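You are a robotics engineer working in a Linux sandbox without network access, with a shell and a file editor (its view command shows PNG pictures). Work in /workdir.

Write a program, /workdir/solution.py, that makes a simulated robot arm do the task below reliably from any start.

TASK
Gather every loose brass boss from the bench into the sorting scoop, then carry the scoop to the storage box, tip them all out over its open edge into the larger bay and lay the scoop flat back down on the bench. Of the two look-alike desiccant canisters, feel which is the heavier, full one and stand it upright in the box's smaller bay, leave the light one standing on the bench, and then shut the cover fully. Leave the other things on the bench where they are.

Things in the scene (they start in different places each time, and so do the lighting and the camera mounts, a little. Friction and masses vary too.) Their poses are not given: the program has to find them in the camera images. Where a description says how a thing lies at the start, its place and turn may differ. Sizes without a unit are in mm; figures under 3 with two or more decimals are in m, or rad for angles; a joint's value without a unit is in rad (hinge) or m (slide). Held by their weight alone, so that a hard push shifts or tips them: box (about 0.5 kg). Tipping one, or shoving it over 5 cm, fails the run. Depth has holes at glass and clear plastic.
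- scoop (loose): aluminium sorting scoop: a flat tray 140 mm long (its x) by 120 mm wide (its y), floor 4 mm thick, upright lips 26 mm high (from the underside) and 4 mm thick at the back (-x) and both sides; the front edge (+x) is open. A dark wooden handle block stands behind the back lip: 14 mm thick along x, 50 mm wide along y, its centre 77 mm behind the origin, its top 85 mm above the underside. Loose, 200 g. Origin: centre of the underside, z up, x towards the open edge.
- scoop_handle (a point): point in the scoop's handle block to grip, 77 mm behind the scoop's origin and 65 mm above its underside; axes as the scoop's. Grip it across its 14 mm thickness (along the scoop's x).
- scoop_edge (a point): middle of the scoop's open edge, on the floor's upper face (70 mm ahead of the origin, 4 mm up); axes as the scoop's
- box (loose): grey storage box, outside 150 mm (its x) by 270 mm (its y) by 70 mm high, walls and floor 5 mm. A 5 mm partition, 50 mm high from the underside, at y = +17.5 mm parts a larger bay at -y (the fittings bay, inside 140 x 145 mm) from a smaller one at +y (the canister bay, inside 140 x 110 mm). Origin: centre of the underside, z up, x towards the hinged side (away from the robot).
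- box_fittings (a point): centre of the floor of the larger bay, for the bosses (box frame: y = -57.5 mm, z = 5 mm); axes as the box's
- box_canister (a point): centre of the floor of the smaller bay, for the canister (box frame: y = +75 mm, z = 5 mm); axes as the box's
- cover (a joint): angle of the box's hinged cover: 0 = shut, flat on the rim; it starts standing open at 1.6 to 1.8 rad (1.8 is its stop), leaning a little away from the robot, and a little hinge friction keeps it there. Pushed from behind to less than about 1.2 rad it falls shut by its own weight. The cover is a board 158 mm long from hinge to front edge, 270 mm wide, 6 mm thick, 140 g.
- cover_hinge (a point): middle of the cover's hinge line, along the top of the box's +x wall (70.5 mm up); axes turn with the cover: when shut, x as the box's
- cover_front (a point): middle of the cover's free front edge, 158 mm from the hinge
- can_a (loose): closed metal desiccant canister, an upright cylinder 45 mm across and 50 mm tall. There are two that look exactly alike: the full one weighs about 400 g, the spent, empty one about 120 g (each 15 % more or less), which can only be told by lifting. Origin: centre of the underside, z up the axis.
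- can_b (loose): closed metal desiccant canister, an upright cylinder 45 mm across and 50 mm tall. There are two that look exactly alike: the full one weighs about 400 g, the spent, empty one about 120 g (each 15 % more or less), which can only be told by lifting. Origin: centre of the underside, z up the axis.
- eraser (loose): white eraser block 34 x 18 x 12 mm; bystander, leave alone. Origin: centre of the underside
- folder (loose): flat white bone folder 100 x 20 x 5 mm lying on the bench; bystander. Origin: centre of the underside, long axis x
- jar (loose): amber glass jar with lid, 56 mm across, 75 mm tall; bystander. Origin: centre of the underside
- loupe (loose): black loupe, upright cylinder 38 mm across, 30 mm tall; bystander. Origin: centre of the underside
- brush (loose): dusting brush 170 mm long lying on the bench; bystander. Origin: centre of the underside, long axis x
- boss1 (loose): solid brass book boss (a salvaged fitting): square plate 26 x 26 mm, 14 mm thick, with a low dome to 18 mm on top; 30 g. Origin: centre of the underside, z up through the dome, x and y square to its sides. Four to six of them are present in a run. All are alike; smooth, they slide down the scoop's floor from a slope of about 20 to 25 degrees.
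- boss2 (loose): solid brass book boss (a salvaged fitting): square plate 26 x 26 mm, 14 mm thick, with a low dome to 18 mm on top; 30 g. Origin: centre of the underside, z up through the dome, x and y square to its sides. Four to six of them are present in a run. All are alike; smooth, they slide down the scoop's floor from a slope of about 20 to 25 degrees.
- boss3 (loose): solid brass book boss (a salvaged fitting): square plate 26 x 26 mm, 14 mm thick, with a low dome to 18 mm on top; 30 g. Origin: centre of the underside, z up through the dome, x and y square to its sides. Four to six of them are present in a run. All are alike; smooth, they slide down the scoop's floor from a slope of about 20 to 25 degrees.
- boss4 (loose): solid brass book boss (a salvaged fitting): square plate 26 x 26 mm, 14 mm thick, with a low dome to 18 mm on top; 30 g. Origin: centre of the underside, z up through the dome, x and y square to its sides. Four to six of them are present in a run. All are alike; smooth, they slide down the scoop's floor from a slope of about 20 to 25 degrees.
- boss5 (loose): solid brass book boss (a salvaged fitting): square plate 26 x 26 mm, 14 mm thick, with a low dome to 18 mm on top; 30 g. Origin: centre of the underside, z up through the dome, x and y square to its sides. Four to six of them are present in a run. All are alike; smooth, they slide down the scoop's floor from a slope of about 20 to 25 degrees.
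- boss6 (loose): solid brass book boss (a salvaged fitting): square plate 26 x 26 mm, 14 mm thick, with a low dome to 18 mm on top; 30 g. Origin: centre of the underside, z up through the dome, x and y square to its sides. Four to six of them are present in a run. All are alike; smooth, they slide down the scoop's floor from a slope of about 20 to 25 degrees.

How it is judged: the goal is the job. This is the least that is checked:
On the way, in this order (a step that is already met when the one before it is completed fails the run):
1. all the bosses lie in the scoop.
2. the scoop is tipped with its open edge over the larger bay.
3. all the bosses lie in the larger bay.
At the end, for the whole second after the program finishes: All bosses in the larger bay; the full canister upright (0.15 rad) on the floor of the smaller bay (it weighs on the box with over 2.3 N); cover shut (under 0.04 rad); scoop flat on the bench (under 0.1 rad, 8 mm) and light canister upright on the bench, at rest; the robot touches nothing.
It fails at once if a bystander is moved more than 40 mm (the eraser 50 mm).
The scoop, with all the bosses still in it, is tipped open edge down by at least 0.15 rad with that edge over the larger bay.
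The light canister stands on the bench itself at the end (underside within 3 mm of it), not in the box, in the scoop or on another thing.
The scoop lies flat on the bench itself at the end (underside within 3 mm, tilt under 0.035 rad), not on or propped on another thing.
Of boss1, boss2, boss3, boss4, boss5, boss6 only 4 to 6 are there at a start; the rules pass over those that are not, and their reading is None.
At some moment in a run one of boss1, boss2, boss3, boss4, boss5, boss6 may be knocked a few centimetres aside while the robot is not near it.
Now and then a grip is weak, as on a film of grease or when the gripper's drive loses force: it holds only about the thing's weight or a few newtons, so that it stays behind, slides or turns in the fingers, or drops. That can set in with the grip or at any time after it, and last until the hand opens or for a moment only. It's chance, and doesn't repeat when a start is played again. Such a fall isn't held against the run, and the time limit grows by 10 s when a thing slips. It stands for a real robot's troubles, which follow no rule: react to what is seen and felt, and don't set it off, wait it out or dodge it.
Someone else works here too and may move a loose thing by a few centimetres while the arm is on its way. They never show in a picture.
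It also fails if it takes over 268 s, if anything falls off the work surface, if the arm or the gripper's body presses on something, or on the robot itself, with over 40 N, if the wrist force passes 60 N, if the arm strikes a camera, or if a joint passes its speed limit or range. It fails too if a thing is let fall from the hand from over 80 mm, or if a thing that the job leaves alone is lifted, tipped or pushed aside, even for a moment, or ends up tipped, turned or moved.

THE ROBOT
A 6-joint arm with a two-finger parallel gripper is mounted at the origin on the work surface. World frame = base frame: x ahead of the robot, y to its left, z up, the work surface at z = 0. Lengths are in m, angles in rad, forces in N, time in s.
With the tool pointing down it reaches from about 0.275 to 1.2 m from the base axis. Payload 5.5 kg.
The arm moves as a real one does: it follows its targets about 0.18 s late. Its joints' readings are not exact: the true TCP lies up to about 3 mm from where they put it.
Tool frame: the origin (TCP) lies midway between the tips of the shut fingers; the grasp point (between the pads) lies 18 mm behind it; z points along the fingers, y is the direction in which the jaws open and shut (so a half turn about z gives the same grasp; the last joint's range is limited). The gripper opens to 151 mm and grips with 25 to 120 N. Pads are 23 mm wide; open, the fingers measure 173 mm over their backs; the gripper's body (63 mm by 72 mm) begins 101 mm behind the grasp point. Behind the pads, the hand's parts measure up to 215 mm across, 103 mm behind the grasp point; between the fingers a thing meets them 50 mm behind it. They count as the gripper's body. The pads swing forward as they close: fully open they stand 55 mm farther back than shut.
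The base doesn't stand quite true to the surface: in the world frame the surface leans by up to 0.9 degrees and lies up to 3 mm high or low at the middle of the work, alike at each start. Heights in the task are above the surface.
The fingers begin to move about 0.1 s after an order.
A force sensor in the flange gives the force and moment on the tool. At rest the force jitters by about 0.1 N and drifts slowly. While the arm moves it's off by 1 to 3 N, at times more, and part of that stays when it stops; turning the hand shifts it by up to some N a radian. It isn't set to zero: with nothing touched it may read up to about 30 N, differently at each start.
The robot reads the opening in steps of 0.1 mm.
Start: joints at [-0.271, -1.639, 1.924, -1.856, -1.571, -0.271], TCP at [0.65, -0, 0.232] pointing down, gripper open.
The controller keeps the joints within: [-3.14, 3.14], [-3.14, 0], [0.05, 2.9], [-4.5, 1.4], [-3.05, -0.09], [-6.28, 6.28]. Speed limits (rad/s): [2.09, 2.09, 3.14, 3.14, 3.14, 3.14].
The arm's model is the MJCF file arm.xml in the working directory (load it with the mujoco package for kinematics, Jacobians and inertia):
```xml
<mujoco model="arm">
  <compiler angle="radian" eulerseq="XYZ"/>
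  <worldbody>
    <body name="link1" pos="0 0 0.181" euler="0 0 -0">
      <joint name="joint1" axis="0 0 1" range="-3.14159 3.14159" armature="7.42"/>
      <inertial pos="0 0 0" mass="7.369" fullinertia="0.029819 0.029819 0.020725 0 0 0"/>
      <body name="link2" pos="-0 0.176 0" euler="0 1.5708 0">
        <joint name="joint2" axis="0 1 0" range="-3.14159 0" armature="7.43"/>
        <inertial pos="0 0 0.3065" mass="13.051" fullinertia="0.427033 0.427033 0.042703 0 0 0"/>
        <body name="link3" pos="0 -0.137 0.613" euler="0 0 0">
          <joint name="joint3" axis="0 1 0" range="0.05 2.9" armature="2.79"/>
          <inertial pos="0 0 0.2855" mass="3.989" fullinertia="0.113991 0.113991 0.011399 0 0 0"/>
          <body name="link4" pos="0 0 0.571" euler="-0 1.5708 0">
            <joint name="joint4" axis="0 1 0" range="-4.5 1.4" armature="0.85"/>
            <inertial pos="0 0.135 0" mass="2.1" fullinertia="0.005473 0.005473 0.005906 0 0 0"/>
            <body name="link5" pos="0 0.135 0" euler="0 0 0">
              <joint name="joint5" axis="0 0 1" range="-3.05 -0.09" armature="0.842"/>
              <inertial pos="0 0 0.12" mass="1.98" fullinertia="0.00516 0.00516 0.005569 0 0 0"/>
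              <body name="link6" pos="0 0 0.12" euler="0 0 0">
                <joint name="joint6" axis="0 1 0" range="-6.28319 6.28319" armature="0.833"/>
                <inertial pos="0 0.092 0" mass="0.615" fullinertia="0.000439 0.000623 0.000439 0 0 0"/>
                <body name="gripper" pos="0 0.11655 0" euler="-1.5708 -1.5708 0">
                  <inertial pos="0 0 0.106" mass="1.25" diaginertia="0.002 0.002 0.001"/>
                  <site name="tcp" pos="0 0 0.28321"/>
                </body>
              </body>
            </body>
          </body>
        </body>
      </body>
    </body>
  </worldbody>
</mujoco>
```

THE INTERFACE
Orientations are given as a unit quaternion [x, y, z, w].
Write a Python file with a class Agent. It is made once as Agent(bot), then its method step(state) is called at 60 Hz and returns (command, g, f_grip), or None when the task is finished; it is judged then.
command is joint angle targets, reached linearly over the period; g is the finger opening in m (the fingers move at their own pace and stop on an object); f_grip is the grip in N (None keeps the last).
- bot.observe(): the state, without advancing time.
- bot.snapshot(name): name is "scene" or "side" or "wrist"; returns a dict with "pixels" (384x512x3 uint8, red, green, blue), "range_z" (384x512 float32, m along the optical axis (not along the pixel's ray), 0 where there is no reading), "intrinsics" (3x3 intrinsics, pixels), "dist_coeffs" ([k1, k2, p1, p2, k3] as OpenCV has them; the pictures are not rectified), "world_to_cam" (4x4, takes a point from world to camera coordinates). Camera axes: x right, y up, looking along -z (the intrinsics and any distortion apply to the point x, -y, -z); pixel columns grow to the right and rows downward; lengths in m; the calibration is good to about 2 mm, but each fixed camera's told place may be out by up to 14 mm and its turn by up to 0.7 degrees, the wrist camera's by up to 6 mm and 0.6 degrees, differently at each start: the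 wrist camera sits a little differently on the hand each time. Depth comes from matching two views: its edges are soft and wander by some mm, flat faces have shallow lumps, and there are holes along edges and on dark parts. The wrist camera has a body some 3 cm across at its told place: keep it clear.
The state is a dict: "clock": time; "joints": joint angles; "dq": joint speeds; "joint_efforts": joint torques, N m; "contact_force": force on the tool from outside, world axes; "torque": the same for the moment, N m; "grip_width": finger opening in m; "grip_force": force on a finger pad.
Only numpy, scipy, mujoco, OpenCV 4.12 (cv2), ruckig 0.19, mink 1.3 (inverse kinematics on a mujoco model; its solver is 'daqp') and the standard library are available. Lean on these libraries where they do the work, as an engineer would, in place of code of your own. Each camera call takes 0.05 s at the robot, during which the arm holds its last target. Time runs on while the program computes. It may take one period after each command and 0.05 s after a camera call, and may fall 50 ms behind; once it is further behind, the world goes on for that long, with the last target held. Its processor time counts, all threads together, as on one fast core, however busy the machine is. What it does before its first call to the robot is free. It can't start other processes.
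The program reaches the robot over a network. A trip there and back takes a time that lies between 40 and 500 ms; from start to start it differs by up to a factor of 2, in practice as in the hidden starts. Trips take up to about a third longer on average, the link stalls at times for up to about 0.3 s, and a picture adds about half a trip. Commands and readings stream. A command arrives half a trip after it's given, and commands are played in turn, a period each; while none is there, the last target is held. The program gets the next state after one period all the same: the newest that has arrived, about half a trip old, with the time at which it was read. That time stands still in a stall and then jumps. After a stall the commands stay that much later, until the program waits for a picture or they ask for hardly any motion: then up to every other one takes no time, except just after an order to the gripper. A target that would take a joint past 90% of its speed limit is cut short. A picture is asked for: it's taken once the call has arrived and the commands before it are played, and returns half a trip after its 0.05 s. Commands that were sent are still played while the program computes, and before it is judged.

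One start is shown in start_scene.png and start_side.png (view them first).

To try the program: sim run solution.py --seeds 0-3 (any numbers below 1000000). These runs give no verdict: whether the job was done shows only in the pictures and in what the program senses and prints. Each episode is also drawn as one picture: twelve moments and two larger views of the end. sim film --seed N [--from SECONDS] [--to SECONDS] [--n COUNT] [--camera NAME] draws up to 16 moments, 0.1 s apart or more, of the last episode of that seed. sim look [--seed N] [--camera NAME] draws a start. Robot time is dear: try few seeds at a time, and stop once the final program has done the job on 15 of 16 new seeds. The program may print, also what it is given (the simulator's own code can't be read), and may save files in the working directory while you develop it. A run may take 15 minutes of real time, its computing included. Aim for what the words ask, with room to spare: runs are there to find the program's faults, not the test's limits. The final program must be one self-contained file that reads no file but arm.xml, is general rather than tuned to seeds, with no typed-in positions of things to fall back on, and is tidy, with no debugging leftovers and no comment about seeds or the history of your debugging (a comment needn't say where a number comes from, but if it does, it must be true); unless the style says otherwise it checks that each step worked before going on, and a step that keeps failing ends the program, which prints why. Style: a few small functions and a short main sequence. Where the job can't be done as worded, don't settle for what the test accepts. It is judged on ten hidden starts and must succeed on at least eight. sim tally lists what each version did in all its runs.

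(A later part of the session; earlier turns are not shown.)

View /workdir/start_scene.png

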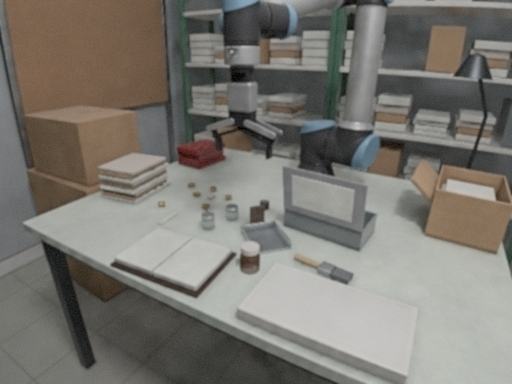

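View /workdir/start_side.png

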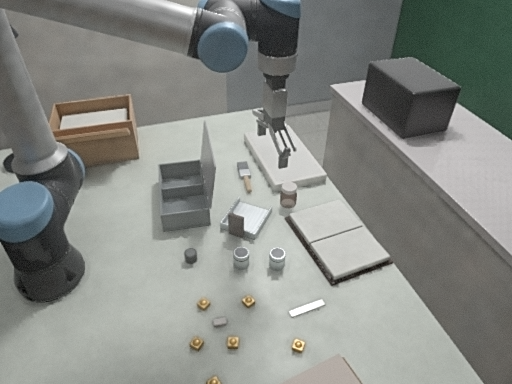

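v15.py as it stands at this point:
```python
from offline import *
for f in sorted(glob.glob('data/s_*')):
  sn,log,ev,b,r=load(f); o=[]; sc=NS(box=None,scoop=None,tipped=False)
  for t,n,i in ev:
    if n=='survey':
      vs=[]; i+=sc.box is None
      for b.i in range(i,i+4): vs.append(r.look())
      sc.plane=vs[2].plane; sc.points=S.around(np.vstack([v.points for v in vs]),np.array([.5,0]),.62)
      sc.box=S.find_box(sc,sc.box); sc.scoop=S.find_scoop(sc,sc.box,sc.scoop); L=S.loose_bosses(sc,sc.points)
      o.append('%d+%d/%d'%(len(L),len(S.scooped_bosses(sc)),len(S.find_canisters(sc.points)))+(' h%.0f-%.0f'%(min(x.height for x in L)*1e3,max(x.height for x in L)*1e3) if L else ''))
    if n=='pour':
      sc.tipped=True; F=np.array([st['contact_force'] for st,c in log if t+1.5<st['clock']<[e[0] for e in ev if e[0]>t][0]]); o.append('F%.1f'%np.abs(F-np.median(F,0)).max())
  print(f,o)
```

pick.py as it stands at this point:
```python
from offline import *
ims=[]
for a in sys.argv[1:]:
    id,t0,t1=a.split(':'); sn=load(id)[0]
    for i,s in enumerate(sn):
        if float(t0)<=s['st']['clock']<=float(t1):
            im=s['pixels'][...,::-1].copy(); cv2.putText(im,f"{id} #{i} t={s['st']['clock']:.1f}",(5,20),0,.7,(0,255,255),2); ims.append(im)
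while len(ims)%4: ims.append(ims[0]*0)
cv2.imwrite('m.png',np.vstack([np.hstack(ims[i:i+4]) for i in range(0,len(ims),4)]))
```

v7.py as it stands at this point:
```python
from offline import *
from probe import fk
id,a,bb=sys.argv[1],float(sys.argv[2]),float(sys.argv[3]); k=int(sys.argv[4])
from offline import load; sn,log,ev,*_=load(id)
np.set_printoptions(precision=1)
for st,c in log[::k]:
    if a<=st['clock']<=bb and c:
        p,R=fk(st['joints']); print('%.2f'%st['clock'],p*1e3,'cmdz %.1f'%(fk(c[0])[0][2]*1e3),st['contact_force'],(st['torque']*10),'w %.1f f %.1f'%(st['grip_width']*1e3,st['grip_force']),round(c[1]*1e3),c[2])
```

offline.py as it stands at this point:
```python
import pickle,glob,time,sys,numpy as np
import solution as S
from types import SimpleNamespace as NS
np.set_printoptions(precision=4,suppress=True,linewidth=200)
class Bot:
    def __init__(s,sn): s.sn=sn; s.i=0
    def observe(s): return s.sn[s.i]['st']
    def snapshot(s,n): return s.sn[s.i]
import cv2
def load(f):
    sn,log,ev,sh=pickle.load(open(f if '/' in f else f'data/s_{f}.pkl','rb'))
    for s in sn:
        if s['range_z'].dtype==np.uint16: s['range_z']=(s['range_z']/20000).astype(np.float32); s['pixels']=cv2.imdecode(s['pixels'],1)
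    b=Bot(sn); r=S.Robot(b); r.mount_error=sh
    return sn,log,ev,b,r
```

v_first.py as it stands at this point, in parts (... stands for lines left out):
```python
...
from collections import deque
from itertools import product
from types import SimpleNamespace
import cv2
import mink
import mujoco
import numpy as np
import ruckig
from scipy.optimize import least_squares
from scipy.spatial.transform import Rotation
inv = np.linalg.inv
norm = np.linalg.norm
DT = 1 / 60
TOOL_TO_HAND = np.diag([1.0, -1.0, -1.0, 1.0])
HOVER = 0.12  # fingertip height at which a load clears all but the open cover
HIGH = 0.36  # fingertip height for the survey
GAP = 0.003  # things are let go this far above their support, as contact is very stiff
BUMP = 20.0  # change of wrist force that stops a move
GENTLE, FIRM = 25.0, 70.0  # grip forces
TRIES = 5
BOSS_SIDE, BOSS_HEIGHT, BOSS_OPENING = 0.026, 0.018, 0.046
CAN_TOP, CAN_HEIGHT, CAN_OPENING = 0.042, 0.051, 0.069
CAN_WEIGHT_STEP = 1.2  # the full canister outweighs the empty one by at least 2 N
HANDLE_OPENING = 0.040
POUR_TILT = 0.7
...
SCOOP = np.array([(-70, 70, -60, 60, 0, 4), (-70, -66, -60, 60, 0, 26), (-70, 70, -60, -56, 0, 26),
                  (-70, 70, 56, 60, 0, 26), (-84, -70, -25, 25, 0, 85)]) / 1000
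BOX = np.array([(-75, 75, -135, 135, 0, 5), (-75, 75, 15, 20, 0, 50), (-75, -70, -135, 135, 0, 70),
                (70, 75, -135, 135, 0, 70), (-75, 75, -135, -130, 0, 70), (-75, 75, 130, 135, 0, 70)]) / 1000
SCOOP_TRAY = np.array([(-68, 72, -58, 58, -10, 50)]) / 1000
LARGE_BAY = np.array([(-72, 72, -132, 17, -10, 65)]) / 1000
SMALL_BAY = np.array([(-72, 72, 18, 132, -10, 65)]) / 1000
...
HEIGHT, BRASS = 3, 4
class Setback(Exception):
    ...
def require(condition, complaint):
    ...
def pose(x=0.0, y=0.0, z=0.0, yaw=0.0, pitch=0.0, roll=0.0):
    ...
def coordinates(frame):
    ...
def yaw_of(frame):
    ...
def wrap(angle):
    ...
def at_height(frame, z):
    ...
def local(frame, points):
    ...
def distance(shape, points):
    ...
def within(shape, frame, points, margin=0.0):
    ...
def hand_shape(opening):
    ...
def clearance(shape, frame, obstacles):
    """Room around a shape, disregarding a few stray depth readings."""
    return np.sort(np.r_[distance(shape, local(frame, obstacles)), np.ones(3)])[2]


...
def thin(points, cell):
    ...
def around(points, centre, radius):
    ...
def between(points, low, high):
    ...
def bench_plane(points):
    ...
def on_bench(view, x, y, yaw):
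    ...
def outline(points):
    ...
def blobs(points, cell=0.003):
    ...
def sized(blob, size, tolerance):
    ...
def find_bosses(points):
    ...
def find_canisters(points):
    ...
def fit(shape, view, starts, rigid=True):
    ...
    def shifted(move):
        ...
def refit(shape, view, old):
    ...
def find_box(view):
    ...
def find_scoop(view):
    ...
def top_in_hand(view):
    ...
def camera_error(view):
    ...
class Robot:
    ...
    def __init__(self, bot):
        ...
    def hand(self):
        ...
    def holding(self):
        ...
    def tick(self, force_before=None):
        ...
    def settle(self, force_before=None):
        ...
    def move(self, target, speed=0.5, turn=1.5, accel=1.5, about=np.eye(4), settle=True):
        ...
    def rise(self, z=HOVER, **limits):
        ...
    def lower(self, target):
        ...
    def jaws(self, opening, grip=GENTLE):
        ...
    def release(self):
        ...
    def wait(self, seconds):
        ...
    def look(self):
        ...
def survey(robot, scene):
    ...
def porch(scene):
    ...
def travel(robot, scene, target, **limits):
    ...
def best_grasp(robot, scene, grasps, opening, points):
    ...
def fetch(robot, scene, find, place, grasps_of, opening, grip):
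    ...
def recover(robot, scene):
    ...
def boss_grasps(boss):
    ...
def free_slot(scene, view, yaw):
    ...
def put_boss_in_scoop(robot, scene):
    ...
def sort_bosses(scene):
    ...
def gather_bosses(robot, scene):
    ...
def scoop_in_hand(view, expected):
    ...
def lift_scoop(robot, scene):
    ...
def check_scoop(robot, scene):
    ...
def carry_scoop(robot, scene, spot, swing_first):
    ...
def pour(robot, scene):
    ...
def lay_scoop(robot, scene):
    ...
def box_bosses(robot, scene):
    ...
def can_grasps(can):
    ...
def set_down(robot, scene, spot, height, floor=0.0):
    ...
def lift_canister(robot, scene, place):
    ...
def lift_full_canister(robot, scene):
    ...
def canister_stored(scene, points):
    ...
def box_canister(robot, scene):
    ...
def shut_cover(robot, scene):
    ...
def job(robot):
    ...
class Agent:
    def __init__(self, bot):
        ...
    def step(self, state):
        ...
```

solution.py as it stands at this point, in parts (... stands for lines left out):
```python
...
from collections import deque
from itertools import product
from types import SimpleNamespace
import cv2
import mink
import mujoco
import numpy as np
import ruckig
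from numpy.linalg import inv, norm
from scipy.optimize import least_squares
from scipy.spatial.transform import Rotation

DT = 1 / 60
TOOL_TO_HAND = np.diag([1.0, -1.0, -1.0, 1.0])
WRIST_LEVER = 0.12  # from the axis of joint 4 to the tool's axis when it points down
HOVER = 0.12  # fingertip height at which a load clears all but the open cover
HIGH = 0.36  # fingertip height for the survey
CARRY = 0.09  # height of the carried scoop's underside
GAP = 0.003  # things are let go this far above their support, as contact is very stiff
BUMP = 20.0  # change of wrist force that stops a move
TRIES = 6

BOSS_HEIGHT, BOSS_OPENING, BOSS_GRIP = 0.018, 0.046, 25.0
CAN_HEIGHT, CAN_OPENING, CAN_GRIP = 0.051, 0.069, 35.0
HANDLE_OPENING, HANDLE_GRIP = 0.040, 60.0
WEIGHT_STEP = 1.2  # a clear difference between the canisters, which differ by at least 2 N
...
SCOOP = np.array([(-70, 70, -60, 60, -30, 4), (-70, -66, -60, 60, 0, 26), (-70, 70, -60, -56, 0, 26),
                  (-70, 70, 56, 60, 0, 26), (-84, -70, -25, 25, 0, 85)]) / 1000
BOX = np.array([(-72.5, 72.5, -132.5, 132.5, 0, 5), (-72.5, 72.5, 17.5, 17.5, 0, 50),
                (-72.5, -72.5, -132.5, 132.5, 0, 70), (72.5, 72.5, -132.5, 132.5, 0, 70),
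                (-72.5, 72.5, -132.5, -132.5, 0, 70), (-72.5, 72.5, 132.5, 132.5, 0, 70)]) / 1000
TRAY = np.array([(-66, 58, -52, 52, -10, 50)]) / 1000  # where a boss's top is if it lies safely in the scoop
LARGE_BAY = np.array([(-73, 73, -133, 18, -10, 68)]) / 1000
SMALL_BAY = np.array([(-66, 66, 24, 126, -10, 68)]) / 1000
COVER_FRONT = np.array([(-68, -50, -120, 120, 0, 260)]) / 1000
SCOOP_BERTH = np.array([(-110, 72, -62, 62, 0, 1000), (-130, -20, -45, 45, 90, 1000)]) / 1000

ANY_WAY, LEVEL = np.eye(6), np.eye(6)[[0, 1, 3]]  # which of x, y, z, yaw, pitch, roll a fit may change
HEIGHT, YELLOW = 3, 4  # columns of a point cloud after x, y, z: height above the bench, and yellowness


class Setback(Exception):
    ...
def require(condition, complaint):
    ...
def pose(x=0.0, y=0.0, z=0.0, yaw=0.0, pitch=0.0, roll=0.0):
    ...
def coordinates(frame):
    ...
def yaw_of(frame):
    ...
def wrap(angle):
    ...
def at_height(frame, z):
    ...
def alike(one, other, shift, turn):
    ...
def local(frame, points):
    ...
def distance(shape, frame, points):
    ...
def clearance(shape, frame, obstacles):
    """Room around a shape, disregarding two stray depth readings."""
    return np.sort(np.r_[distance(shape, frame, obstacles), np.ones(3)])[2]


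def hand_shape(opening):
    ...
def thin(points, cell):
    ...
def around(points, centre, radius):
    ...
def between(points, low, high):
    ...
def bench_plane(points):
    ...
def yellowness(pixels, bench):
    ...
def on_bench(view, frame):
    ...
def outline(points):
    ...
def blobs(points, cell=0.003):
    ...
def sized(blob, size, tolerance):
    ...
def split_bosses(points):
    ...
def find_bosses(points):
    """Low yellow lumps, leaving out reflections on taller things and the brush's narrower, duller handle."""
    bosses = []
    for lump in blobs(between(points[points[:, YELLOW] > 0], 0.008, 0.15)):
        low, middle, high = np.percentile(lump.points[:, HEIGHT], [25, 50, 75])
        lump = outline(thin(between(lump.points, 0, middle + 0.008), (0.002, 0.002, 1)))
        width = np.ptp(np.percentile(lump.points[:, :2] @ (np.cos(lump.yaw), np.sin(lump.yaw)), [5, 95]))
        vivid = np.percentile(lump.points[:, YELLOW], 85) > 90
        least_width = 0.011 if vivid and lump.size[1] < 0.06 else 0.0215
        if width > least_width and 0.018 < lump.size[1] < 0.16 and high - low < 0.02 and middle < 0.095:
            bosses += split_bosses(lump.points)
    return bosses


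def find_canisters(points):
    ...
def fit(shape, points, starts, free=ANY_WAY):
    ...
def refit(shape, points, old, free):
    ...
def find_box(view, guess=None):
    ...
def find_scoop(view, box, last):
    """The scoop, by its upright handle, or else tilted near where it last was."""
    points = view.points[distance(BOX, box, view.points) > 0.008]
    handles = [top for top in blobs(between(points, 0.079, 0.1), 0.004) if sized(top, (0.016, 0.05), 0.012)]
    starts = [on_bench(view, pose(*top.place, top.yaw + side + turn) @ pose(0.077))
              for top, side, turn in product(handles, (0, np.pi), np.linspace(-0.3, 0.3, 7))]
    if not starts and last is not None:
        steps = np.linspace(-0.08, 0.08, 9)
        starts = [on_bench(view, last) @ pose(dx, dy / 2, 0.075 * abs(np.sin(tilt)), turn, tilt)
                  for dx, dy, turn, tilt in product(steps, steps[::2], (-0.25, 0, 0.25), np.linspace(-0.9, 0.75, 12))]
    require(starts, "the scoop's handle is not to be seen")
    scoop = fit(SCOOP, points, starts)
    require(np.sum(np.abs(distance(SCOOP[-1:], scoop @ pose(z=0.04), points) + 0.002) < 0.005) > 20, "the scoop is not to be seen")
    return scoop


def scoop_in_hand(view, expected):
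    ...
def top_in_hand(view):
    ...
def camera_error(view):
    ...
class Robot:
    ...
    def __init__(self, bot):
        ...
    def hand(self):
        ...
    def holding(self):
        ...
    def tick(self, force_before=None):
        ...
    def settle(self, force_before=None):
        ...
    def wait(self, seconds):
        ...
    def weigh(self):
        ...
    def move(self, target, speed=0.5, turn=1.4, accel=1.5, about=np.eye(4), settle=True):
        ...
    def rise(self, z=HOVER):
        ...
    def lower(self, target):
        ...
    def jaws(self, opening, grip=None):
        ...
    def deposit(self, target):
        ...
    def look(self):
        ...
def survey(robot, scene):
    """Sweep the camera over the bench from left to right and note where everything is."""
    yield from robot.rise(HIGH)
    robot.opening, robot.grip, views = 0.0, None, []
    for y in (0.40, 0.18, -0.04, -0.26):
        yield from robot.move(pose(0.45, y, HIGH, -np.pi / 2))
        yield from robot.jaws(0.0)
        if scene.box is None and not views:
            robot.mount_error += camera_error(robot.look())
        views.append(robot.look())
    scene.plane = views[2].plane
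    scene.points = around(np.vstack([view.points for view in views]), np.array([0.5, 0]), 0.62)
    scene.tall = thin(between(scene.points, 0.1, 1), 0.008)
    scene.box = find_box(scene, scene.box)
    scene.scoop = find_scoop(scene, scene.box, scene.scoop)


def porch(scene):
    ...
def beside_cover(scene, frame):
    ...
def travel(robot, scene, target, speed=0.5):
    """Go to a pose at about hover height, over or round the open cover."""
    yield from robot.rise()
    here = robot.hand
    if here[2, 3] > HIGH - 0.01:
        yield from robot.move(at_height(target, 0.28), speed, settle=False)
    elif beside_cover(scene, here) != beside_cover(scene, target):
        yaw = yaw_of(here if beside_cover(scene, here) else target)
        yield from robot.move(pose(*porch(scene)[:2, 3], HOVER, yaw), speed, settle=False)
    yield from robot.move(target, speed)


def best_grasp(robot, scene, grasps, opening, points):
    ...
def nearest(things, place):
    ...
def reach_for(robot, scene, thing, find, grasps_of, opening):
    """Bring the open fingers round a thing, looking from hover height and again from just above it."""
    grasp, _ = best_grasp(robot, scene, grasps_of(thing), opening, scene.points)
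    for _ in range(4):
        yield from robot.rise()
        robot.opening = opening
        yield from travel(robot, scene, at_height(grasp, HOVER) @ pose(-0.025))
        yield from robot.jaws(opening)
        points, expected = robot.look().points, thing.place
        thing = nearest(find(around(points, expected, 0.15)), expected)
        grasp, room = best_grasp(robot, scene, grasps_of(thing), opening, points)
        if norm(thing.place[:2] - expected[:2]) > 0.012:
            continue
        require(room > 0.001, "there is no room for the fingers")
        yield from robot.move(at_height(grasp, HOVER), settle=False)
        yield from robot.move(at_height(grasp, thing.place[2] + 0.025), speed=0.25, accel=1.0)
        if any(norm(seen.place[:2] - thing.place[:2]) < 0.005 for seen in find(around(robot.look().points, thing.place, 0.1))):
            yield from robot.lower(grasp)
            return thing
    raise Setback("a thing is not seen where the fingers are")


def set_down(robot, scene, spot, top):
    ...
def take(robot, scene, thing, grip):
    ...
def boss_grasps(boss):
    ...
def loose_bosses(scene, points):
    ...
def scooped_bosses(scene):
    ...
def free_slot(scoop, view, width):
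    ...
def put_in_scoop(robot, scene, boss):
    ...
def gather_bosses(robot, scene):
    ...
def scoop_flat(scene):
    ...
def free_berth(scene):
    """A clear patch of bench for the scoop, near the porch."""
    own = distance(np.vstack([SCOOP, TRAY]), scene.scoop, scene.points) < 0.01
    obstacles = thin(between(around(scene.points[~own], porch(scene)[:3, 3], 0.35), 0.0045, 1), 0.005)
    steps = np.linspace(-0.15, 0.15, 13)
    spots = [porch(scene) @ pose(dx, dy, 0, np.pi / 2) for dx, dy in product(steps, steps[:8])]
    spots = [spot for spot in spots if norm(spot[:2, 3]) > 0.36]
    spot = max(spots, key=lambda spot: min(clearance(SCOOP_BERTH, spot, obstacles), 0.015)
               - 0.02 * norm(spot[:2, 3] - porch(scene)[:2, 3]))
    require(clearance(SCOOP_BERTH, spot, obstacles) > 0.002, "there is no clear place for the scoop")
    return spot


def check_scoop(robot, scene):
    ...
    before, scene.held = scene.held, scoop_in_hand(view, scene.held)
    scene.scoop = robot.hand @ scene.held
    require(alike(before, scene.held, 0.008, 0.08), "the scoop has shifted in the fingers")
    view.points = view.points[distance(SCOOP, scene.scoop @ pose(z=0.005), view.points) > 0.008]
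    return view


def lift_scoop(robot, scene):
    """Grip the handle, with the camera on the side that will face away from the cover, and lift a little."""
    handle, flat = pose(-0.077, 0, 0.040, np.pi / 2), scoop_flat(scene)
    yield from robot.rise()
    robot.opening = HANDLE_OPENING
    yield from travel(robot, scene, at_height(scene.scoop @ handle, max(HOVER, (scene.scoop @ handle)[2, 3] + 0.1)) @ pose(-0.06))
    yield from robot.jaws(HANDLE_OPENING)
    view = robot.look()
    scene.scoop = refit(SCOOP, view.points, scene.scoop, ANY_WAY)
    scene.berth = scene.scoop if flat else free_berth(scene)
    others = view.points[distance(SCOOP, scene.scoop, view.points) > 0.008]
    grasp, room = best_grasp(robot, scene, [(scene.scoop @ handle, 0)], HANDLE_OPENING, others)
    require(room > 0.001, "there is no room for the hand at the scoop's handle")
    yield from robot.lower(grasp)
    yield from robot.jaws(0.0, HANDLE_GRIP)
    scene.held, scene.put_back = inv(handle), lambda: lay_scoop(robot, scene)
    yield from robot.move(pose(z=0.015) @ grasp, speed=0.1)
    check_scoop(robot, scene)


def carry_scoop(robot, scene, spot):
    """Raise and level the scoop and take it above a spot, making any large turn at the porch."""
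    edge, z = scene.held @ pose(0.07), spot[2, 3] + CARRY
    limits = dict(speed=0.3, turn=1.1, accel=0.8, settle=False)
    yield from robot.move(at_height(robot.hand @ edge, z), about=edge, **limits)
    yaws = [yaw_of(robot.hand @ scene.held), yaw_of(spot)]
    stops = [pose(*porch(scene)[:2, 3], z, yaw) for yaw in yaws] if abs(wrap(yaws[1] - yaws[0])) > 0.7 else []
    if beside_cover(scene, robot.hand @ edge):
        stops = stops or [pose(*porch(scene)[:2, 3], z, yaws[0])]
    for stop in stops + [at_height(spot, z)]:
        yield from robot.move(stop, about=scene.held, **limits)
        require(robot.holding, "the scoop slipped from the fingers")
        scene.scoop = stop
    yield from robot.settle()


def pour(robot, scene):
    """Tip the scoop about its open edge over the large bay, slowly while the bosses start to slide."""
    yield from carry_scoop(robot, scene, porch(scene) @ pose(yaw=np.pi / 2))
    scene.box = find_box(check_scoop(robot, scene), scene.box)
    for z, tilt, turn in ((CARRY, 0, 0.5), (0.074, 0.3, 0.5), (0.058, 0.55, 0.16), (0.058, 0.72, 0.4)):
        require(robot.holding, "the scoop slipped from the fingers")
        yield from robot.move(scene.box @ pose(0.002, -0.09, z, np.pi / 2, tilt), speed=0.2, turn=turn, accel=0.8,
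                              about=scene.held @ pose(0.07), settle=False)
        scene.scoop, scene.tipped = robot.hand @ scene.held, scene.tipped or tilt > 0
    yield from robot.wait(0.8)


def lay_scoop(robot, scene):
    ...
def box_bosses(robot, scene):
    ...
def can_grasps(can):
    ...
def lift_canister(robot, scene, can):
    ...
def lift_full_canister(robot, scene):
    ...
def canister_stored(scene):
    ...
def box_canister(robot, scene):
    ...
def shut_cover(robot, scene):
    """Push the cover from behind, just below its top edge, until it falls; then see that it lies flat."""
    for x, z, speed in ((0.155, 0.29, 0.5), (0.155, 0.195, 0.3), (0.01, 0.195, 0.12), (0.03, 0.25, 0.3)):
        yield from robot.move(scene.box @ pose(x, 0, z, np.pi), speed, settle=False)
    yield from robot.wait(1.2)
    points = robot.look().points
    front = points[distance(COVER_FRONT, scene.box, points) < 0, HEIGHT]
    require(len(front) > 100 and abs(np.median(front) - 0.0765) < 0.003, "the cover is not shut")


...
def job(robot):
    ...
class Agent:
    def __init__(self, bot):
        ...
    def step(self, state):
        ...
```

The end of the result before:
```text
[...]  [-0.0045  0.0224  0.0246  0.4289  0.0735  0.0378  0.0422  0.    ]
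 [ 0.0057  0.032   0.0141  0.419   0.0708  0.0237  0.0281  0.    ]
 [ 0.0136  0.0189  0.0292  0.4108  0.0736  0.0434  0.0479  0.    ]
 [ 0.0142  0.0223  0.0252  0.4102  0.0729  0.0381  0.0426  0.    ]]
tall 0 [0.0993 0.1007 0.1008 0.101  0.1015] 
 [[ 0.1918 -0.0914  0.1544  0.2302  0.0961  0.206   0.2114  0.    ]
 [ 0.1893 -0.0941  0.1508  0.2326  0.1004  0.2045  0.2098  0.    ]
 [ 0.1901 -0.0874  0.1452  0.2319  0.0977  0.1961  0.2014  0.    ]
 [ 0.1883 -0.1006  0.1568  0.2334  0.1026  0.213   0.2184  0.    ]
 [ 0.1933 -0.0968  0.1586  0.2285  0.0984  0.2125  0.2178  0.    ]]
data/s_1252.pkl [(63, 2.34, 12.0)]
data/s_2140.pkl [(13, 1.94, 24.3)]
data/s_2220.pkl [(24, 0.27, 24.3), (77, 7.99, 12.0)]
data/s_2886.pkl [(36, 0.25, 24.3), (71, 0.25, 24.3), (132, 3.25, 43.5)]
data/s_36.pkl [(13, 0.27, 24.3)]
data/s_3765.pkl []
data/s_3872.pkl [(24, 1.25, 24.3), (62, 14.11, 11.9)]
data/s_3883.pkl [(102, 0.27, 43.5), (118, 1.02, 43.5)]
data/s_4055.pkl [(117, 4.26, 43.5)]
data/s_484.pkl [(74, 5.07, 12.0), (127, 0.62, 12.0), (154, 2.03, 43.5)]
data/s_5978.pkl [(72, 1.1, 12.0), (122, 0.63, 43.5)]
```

```bash
cd /workdir; python - <<'E'
s=open('solution.py').read()
def rep(a,b):
    global s
    assert s.count(a)==1,(a,s.count(a)); s=s.replace(a,b)
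rep('''disregarding two stray depth readings."""
    return np.sort(np.r_[distance(shape, frame, obstacles), np.ones(3)])[2]''','''disregarding a few stray depth readings."""
    return np.sort(np.r_[distance(shape, frame, obstacles), np.ones(5)])[4]''')
rep('''    scene.tall = thin(between(scene.points, 0.1, 1), 0.008)''','''    scene.points = scene.points[norm(scene.points[:, :2], axis=1) > 0.27]  # nearer the base is the arm itself
    scene.tall = thin(between(scene.points, 0.1, 1), 0.008)''')
rep('''        vivid = np.percentile(lump.points[:, YELLOW], 85) > 90
        least_width = 0.011 if vivid and lump.size[1] < 0.06 else 0.0215
''','''        unlike_brush = np.percentile(lump.points[:, YELLOW], 85) > 90 or lump.height > 0.024
        least_width = 0.009 if unlike_brush and lump.size[1] < 0.06 else 0.0215
''')
rep("the brush's narrower, duller handle","the brush's narrow, dull handle")
rep("if norm(spot[:2, 3]) > 0.36]","if norm((spot @ pose(-0.077))[:2, 3]) > 0.34]")
a=s.index("def lift_scoop"); b=s.index("def carry_scoop")
s=s[:a]+'''def handle_grasps(scoop):
    """Deep and central if there is room; the camera is on the side that will face away from the cover."""
    return [(scoop @ pose(-0.077, y, z, np.pi / 2), 0.2 * (abs(y) + z)) for z, y in product((0.04, 0.056), (0, -0.012, 0.012))]


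def lift_scoop(robot, scene):
    """Grip the handle and lift just enough to see that the scoop comes along."""
    grasp, _ = handle_grasps(scene.scoop)[0]
    scene.berth = scene.scoop if scoop_flat(scene) else free_berth(scene)
    yield from robot.rise()
    robot.opening = HANDLE_OPENING
    yield from travel(robot, scene, at_height(grasp, max(HOVER, grasp[2, 3] + 0.1)) @ pose(-0.06))
    yield from robot.jaws(HANDLE_OPENING)
    view = robot.look()
    scene.scoop = refit(SCOOP, view.points, scene.scoop, ANY_WAY)
    if scoop_flat(scene):
        scene.berth = scene.scoop
    others = view.points[distance(SCOOP, scene.scoop, view.points) > 0.008]
    grasp, room = best_grasp(robot, scene, handle_grasps(scene.scoop), HANDLE_OPENING, others)
    require(room > 0.001, "there is no room for the hand at the scoop's handle")
    yield from robot.lower(grasp)
    yield from robot.jaws(0.0, HANDLE_GRIP)
    scene.held, scene.put_back = inv(grasp) @ scene.scoop, lambda: lay_scoop(robot, scene)
    yield from robot.move(pose(z=0.015) @ grasp, speed=0.1)
    check_scoop(robot, scene)


'''+s[b:]
rep('''    scene.berth = scene.scoop if scoop_flat(scene) else free_berth(scene)
    yield from robot.rise()''','''    flat = scoop_flat(scene)
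    yield from robot.rise()''')
rep('''    if scoop_flat(scene):
        scene.berth = scene.scoop
''','''    scene.berth = scene.scoop if flat else free_berth(scene)
''')
rep('''    for z, tilt, turn in ((CARRY''','''    x = 0.002  # this view shows the walls' near faces, which puts the box slightly towards the camera
    for z, tilt, turn in ((CARRY''')
rep("pose(0.002, -0.09, z,","pose(x, -0.09, z,")
open('solution.py','w').write(s)
E
python v15.py; sed -i "s/^PLAN=.*/PLAN={1252:('pour',1.3),2220:('pour',7.6),3872:('pour',2.0),1424:('pour',6.5)}/" inj.py; python mkdev.py inj.py; time sim run dev.py --seeds 1,13,6,5
```

```text
data/s_1252.pkl ['4+0/2 h18-18', '0+4/2', 'F1.9', '1+3/2 h27-27', '1+3/2 h27-27', '1+3/2 h27-27', '1+3/2 h28-28', '1+3/2 h28-28']
data/s_2140.pkl ['6+0/2 h17-19', '5+1/2 h18-19', '0+6/2', 'F4.9', '0+0/2', '0+0/2']
seed 1: ran (128.62 s, 4.04 s of it while the program computed)
  peaks (forces smoothed over 0.04 s; joint_speed as a share of its limit): {'wrist_N': 9.06, 'joint_speed': 0.66}; upsets: ['boss5 knocked at 41.1 s']
  printed:
    id 1252
    inject drop ('pour', 1.3) 65.1917
    65.9 s, box_bosses: the scoop slipped from the fingers
    86.9 s, box_bosses: there is no room for the fingers
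    96.9 s, box_bosses: there is no room for the fingers
    106.9 s, box_bosses: there is no room for the fingers
    116.9 s, box_bosses: there is no room for the fingers
    126.9 s, box_bosses: there is no room for the fingers
    giving up: box_bosses failed 6 times
    survey@0 reach_fo@7 put_in_s@13 reach_fo@18 put_in_s@24 reach_fo@29 put_in_s@34 reach_fo@39 put_in_s@45 survey@50 lift_sco@57 pour@64 survey@66 reach_fo@73 put_in_s@80 reach_fo@84 survey@87 reach_fo@94 survey@97 reach_fo@104 survey@107 reach_fo@114 survey@117 reach_fo@124
seed 13: ran (162.18 s, 4.15 s of it while the program computed)
  peaks (forces smoothed over 0.04 s; joint_speed as a share of its limit): {'wrist_N': 10.89, 'joint_speed': 0.75}; upsets: ['scoop was moved 32 mm at 14.3 s', 'boss2 knocked at 44.5 s']
  printed:
    id 2220
    inject drop ('pour', 7.6) 68.9167
    70.4 s, box_bosses: the scoop slipped from the fingers
    the full canister weighs 4.3 N, the other 1.3 N
    job done
    survey@0 reach_fo@7 put_in_s@13 reach_fo@18 put_in_s@24 reach_fo@29 put_in_s@34 reach_fo@38 put_in_s@44 survey@48 lift_sco@55 pour@61 survey@70 lift_sco@78 lay_scoo@85 survey@91 lift_sco@98 pour@105 lay_scoo@112 survey@117 lift_can@125 reach_fo@125 set_down@132 lift_can@133 reach_fo@133 carrycan@140 set_down@144 survey@147 shut_cov@155
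seed 6: ran (121.97 s, 3.41 s of it while the program computed)
  peaks (forces smoothed over 0.04 s; joint_speed as a share of its limit): {'wrist_N': 9.77, 'joint_speed': 0.66}; upsets: ['boss1 knocked at 17.7 s']
  printed:
    id 3872
    inject drop ('pour', 2.0) 65.1167
    68.0 s, box_bosses: the scoop slipped from the fingers
    80.7 s, box_bosses: there is no room for the fingers
    90.5 s, box_bosses: there is no room for the fingers
    100.5 s, box_bosses: there is no room for the fingers
    110.5 s, box_bosses: there is no room for the fingers
    120.3 s, box_bosses: there is no room for the fingers
    giving up: box_bosses failed 6 times
    survey@0 reach_fo@7 put_in_s@13 reach_fo@18 put_in_s@24 reach_fo@29 put_in_s@34 reach_fo@39 put_in_s@44 survey@49 lift_sco@56 pour@63 survey@68 reach_fo@78 survey@81 reach_fo@88 survey@90 reach_fo@97 survey@100 reach_fo@108 survey@111 reach_fo@117
seed 5: stopped at 116.77 s: the arm or the gripper's body pressed on something with over 40 N (gripper body on cover_c0) (116.77 s, 3.33 s of it while the program computed)
  peaks (forces smoothed over 0.04 s; joint_speed as a share of its limit): {'wrist_N': 41.16, 'joint_speed': 0.66}; upsets: ['boss6 knocked at 50.4 s']
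  printed:
    id 1424
    inject drop ('pour', 6.5) 79.225
    82.2 s, box_bosses: the scoop slipped from the fingers
    89.7 s, box_bosses: the scoop is not to be seen
    96.9 s, box_bosses: the scoop is not to be seen
    107.3 s, box_bosses: there is no room for the hand at the scoop's handle
seed 1 drawn, picture: /workdir/pics/film_43_1.png
seed 5 drawn, picture: /workdir/pics/film_43_5.png
seed 6 drawn, picture: /workdir/pics/film_43_6.png
seed 13 drawn, picture: /workdir/pics/film_43_13.png
4 run
Traceback (most recent call last):
  File "/workdir/v15.py", line 9, in <module>
    sc.box=S.find_box(sc,sc.box); sc.scoop=S.find_scoop(sc,sc.box,sc.scoop); L=S.loose_bosses(sc,sc.points)
                                           ~~~~~~~~~~~~^^^^^^^^^^^^^^^^^^^^
  File "/workdir/solution.py", line 258, in find_scoop
    require(np.sum(np.abs(distance(SCOOP[-1:], scoop @ pose(z=0.04), points) + 0.002) < 0.005) > 20, "the scoop is not to be seen")
    ~~~~~~~^^^^^^^^^^^^^^^^^^^^^^^^^^^^^^^^^^^^^^^^^^^^^^^^^^^^^^^^^^^^^^^^^^^^^^^^^^^^^^^^^^^^^^^^^^^^^^^^^^^^^^^^^^^^^^^^^^^^^^^^
  File "/workdir/solution.py", line 59, in require
    raise Setback(complaint)
solution.Setback: the scoop is not to be seen

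real	2m10.679s
user	0m0.026s
sys	0m0.004s
```

```bash
cd /workdir; python pick.py 1252:68:87.5 3872:70:81; sim film --seed 5 --from 78 --to 117 --n 16 --camera side
```

View /workdir/m.png

View /workdir/pics/film_43_5.png

```text
picture: /workdir/pics/part_1_5.png
```

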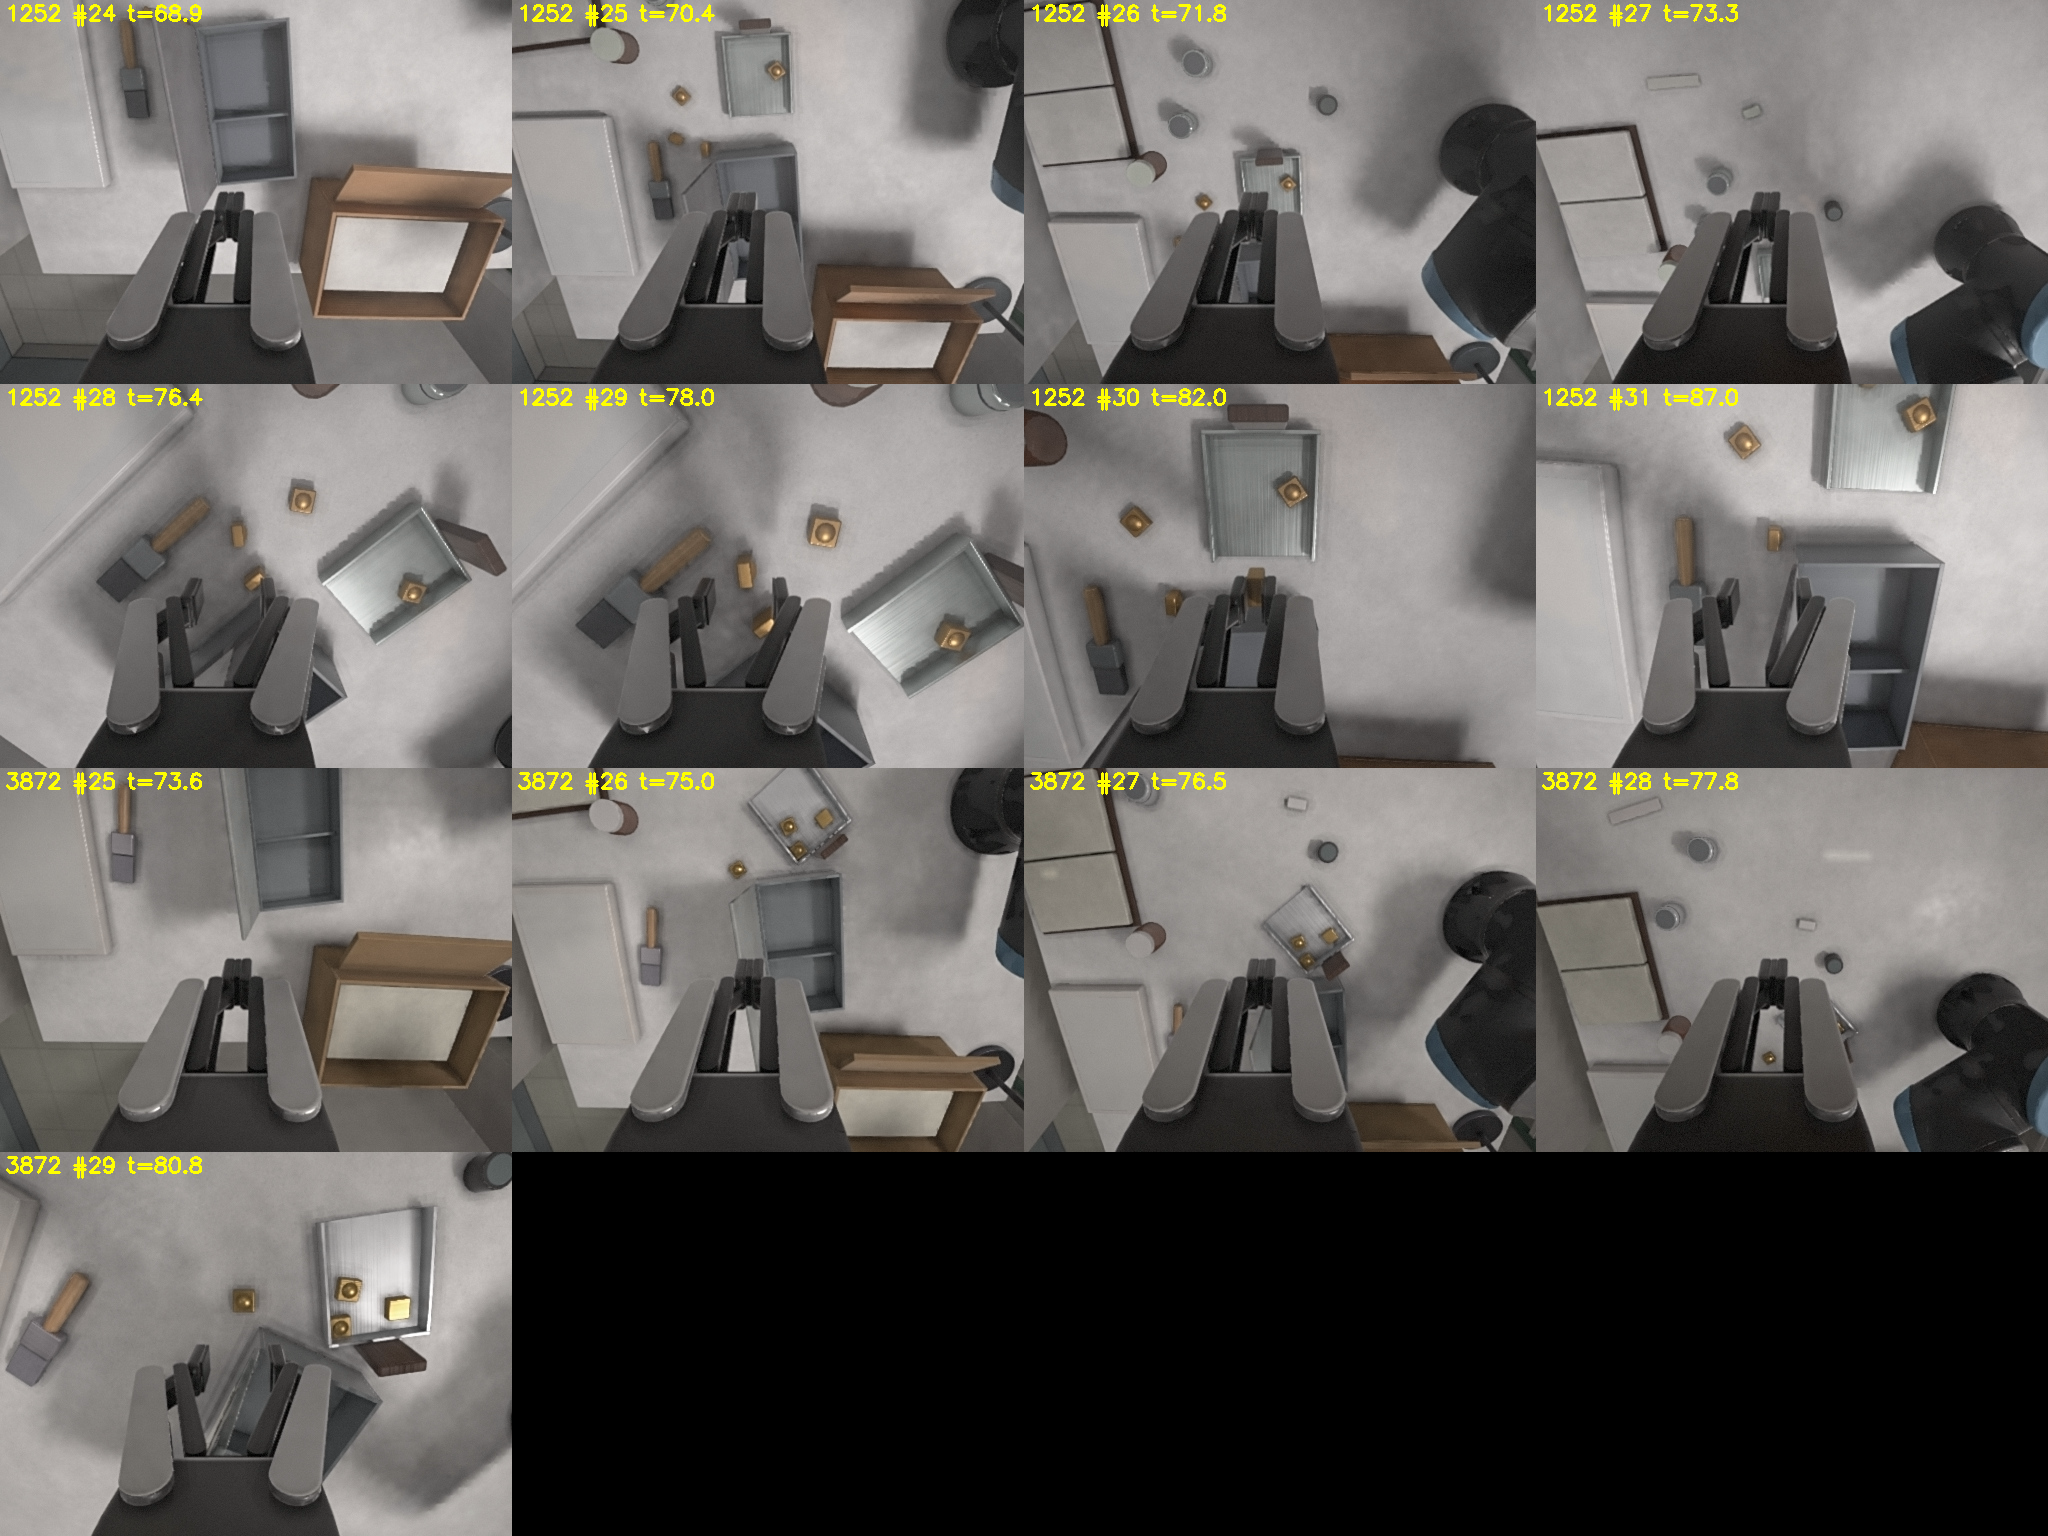

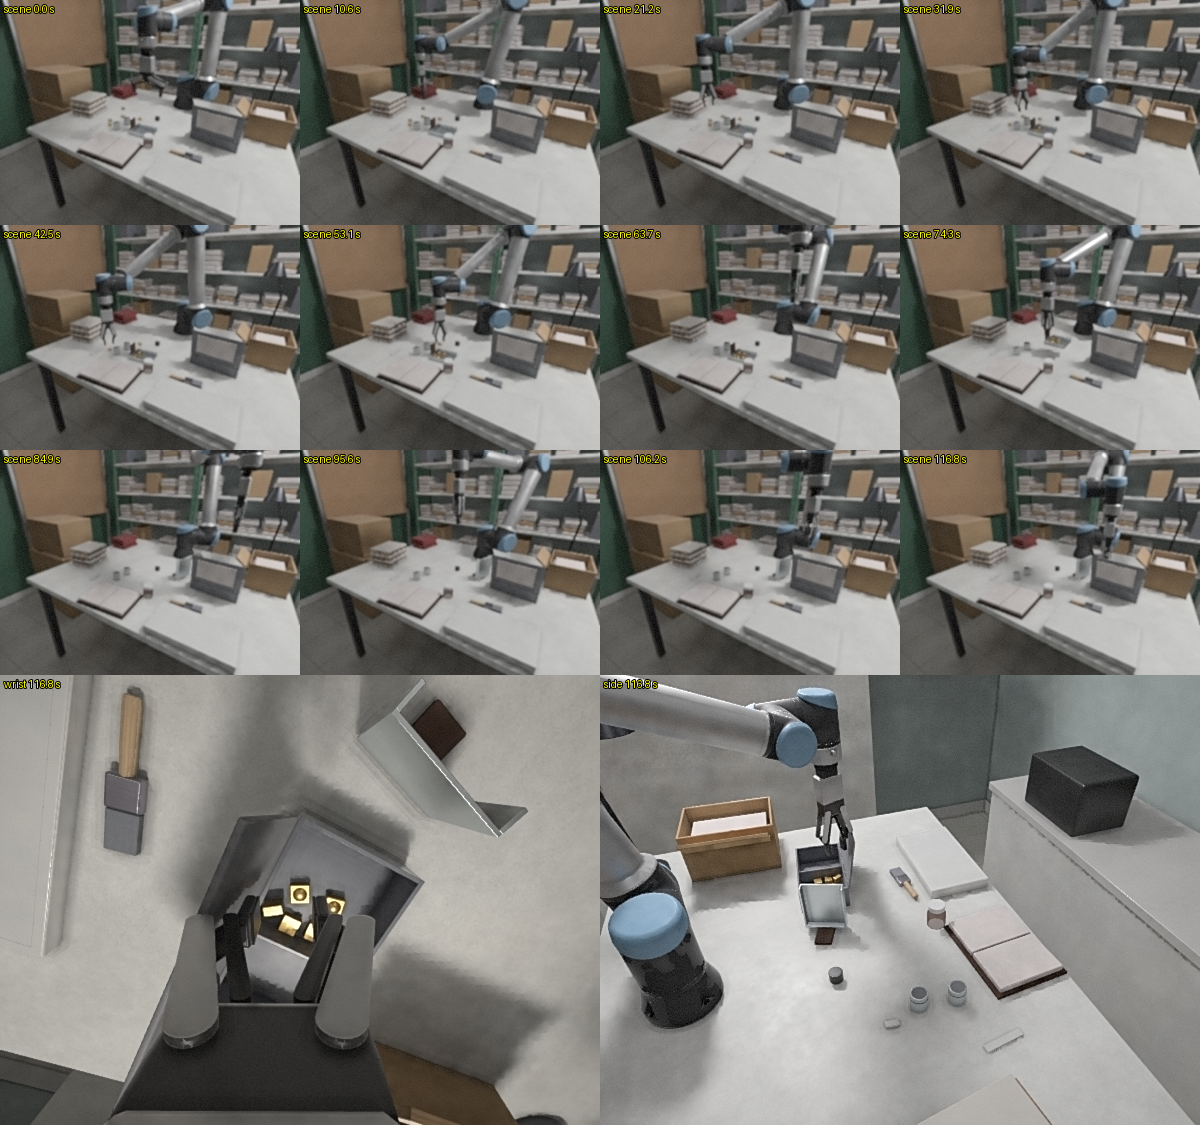

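```bash
cd /workdir; python v7.py 5978 72.2 75 12 | cut -c1-110; python - <<'E'
s=open('solution.py').read()
def rep(a,b):
    global s
    assert s.count(a)==1,(a,s.count(a)); s=s.replace(a,b)
rep("HIGH = 0.36 ","OVER = 0.27  # fingertip height that clears the open cover\nHIGH = 0.36 ")
rep('''    yield from robot.rise()
    here = robot.hand
    if here[2, 3] > HIGH - 0.01:
        yield from robot.move(at_height(target, 0.28), speed, settle=False)
''','''    if clearance(hand_shape(max(robot.opening, 0.045)), target, around(scene.tall, target[:3, 3], 0.2)) < 0.012:
        target = at_height(target, OVER)
    yield from robot.rise()
    here = robot.hand
    if max(here[2, 3], target[2, 3]) > OVER - 0.01:
        yield from robot.rise(OVER)
        yield from robot.move(at_height(target, OVER), speed, settle=False)
''')
rep('"""Go to a pose at about hover height, over or round the open cover."""','"""Go to a hover pose, over or round the open cover; stay above the pose if it is too near something tall."""')
rep("robot.move(at_height(grasp, HOVER), settle=False)","robot.move(at_height(grasp, robot.hand[2, 3]), settle=False)")
rep("COVER_FRONT =","OPEN_COVER = np.array([(70, 125, -137, 137, 65, 240)]) / 1000\nCOVER_FRONT =")
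rep("view.points[distance(BOX, box, view.points) > 0.008]","view.points[distance(np.vstack([BOX, OPEN_COVER]), box, view.points) > 0.008]")
rep('''    require(np.sum(np.abs(distance(SCOOP[-1:], scoop @ pose(z=0.04), points) + 0.002) < 0.005) > 20, "the scoop is not to be seen")
''','''    matches = thin(points[np.abs(distance(SCOOP, scoop, points)) < 0.003], 0.004)
    require(len(matches) > 600 and np.sum(local(scoop, matches)[:, 2] > 0.05) > 15, "the scoop is not to be seen")
''')
rep("((0.155, 0.29, 0.5),","((0.155, OVER, 0.5),")
open('solution.py','w').write(s)
E
cat > v17.py <<'E'
from offline import *
for f in sorted(glob.glob('data/s_*')):
  sn,log,ev,b,r=load(f); o=[]; sc=NS(box=None,scoop=None,tipped=False)
  for t,n,i in ev:
    if n=='pour': sc.scoop=sc.box@S.pose(0,-.16,.09,np.pi/2)
    if n=='survey':
      vs=[]; i+=sc.box is None
      for b.i in range(i,i+4): vs.append(r.look())
      sc.plane=vs[2].plane; sc.points=S.around(np.vstack([v.points for v in vs]),np.array([.5,0]),.62)
      sc.box=S.find_box(sc,sc.box); sc.scoop=S.find_scoop(sc,sc.box,sc.scoop); m=S.thin(sc.points[abs(S.distance(S.SCOOP,sc.scoop,sc.points))<.003],.004)
      o.append((len(m),int((S.local(sc.scoop,m)[:,2]>.05).sum()),int(S.scoop_flat(sc))))
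  print(f,o)
E
python v17.py; python - <<'E'
from offline import *
H=S.inv(S.pose(-0.077, 0, 0.040, np.pi / 2))
for id,t in (('5978',72),('484',127)):
  sn,log,ev,b,r=load(id)
  for b.i,s in enumerate(sn):
    if t<s['st']['clock']<t+20 and s['st']['grip_force']>1: print(id,s['st']['clock'],S.coordinates(S.inv(H)@S.scoop_in_hand(r.look(),H)),s['st']['grip_width'],s['st']['grip_force'])
E
```

```text
72.34 [485.3  69.8  46. ] cmdz 50.6 [-6.9  4.1 -7.6] [ 2.2 -0.7  0.4] w 11.9 f 59.8 0 60.0
72.54 [485.3  69.8  49.8] cmdz 50.6 [-6.8  4.  -7.5] [ 2.3 -0.6  0.4] w 11.9 f 59.7 0 60.0
72.99 [485.2  69.8  50.4] cmdz 59.9 [-6.7  3.7 -7.2] [ 2.3 -0.8  0.4] w 11.8 f 64.2 0 60.0
73.19 [484.9  69.8  58.1] cmdz 97.8 [ -5.9   4.3 -10.3] [ 2.4 -0.5  0.4] w 11.8 f 64.1 0 60.0
73.39 [485.5  69.5  88.8] cmdz 123.2 [-6.7  3.3 -7.9] [ 1.9 -0.8  0.3] w 11.8 f 64.2 0 60.0
73.59 [485.9  69.2 116.4] cmdz 124.6 [-7.1  3.4 -7.2] [ 1.5 -0.8  0.3] w 11.8 f 64.2 0 60.0
73.79 [485.4  71.5 123.3] cmdz 124.6 [-6.4  2.9 -7.7] [-0.9 -0.8  0.4] w 11.8 f 64.2 0 60.0
73.99 [484.3  92.4 124.2] cmdz 124.6 [-6.7  3.6 -6.9] [ 0.3 -1.   0.4] w 11.8 f 64.2 0 60.0
74.19 [482.6 122.1 124.3] cmdz 124.6 [-6.7  4.5 -7.7] [ 4.6 -0.6  0.2] w 11.8 f 64.1 0 60.0
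74.39 [482.  132.9 124.3] cmdz 124.6 [-6.9  3.9 -8. ] [ 2.8 -0.5  0.2] w 11.8 f 64.1 0 60.0
74.59 [485.1 132.9 124.3] cmdz 124.6 [-6.9  4.6 -8.2] [ 2.2 -0.3  0.3] w 11.8 f 64.1 0 60.0
74.79 [493.8 127.6 124.3] cmdz 124.6 [-7.8  5.  -8. ] [ 2.1 -0.9  0.2] w 11.8 f 64.1 0 60.0
74.99 [505.4 117.3 124.3] cmdz 124.6 [-7.5  4.8 -7.8] [ 1.7 -1.7  0. ] w 11.8 f 64.1 0 60.0
data/s_1252.pkl [(2556, 100, 1), (2342, 96, 1), (2409, 193, 1), (2358, 187, 1), (2336, 173, 1), (2382, 199, 1), (2387, 203, 1)]
data/s_2140.pkl [(2296, 238, 1), (2302, 242, 1), (1965, 227, 1), (2324, 229, 1), (2266, 228, 1)]
data/s_2220.pkl [(2803, 195, 1), (2416, 183, 1), (2277, 193, 0), (2664, 204, 1), (2941, 210, 1), (2941, 210, 1)]
data/s_2886.pkl [(2595, 131, 1), (2401, 124, 1), (2195, 135, 1), (2658, 154, 1), (2288, 153, 1), (2336, 167, 1), (2301, 132, 1), (2302, 158, 1), (2308, 135, 1)]
data/s_36.pkl [(2595, 95, 1), (2598, 81, 1), (2102, 94, 1), (2583, 82, 1), (2584, 76, 1)]
data/s_3765.pkl [(2860, 294, 1), (2451, 288, 1), (2826, 270, 1), (2854, 275, 1)]
data/s_3872.pkl [(2493, 189, 1), (2194, 192, 1), (2391, 197, 1), (2381, 188, 1), (2452, 205, 1), (2464, 203, 1), (2476, 201, 1)]
data/s_3883.pkl [(2491, 91, 1), (2073, 78, 1), (2439, 59, 1), (2484, 71, 1), (2490, 78, 1), (2457, 66, 1)]
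data/s_4055.pkl [(2502, 189, 1), (2218, 171, 1), (2492, 172, 1), (2439, 186, 1), (2494, 175, 1), (2517, 180, 1), (2501, 180, 1), (2483, 189, 1)]
data/s_484.pkl [(2162, 112, 1), (1961, 108, 1), (2198, 194, 0), (2162, 188, 0), (2029, 75, 1), (2211, 79, 1), (2202, 75, 1)]
data/s_5978.pkl [(3027, 213, 1), (2626, 208, 1), (3052, 198, 1), (3031, 197, 1), (3035, 213, 1)]
5978 72.7167 [-0.0001  0.0007 -0.0001  0.0006  0.0056 -0.0016] 0.011934 59.73160922527313
5978 77.775 [ 0.0018  0.0006 -0.0049  0.0063  0.0074 -0.0014] 0.011832 64.1330749494955
5978 88.9333 [ 0.0022  0.0005 -0.0043  0.0061 -0.0024  0.0017] 0.011832 64.46073532104492
484 127.6333 [ 0.0022  0.0017 -0.0057  0.0105  0.0124  0.0333] 0.011832 64.17291374236811
484 130.1 [ 0.0023 -0.0021 -0.0061  0.0025  0.0098  0.0252] 0.011832 64.17726710555144
484 138.525 [ 0.002  -0.0019 -0.0052  0.0057  0.0062  0.0298] 0.011832 64.47880625724792
```

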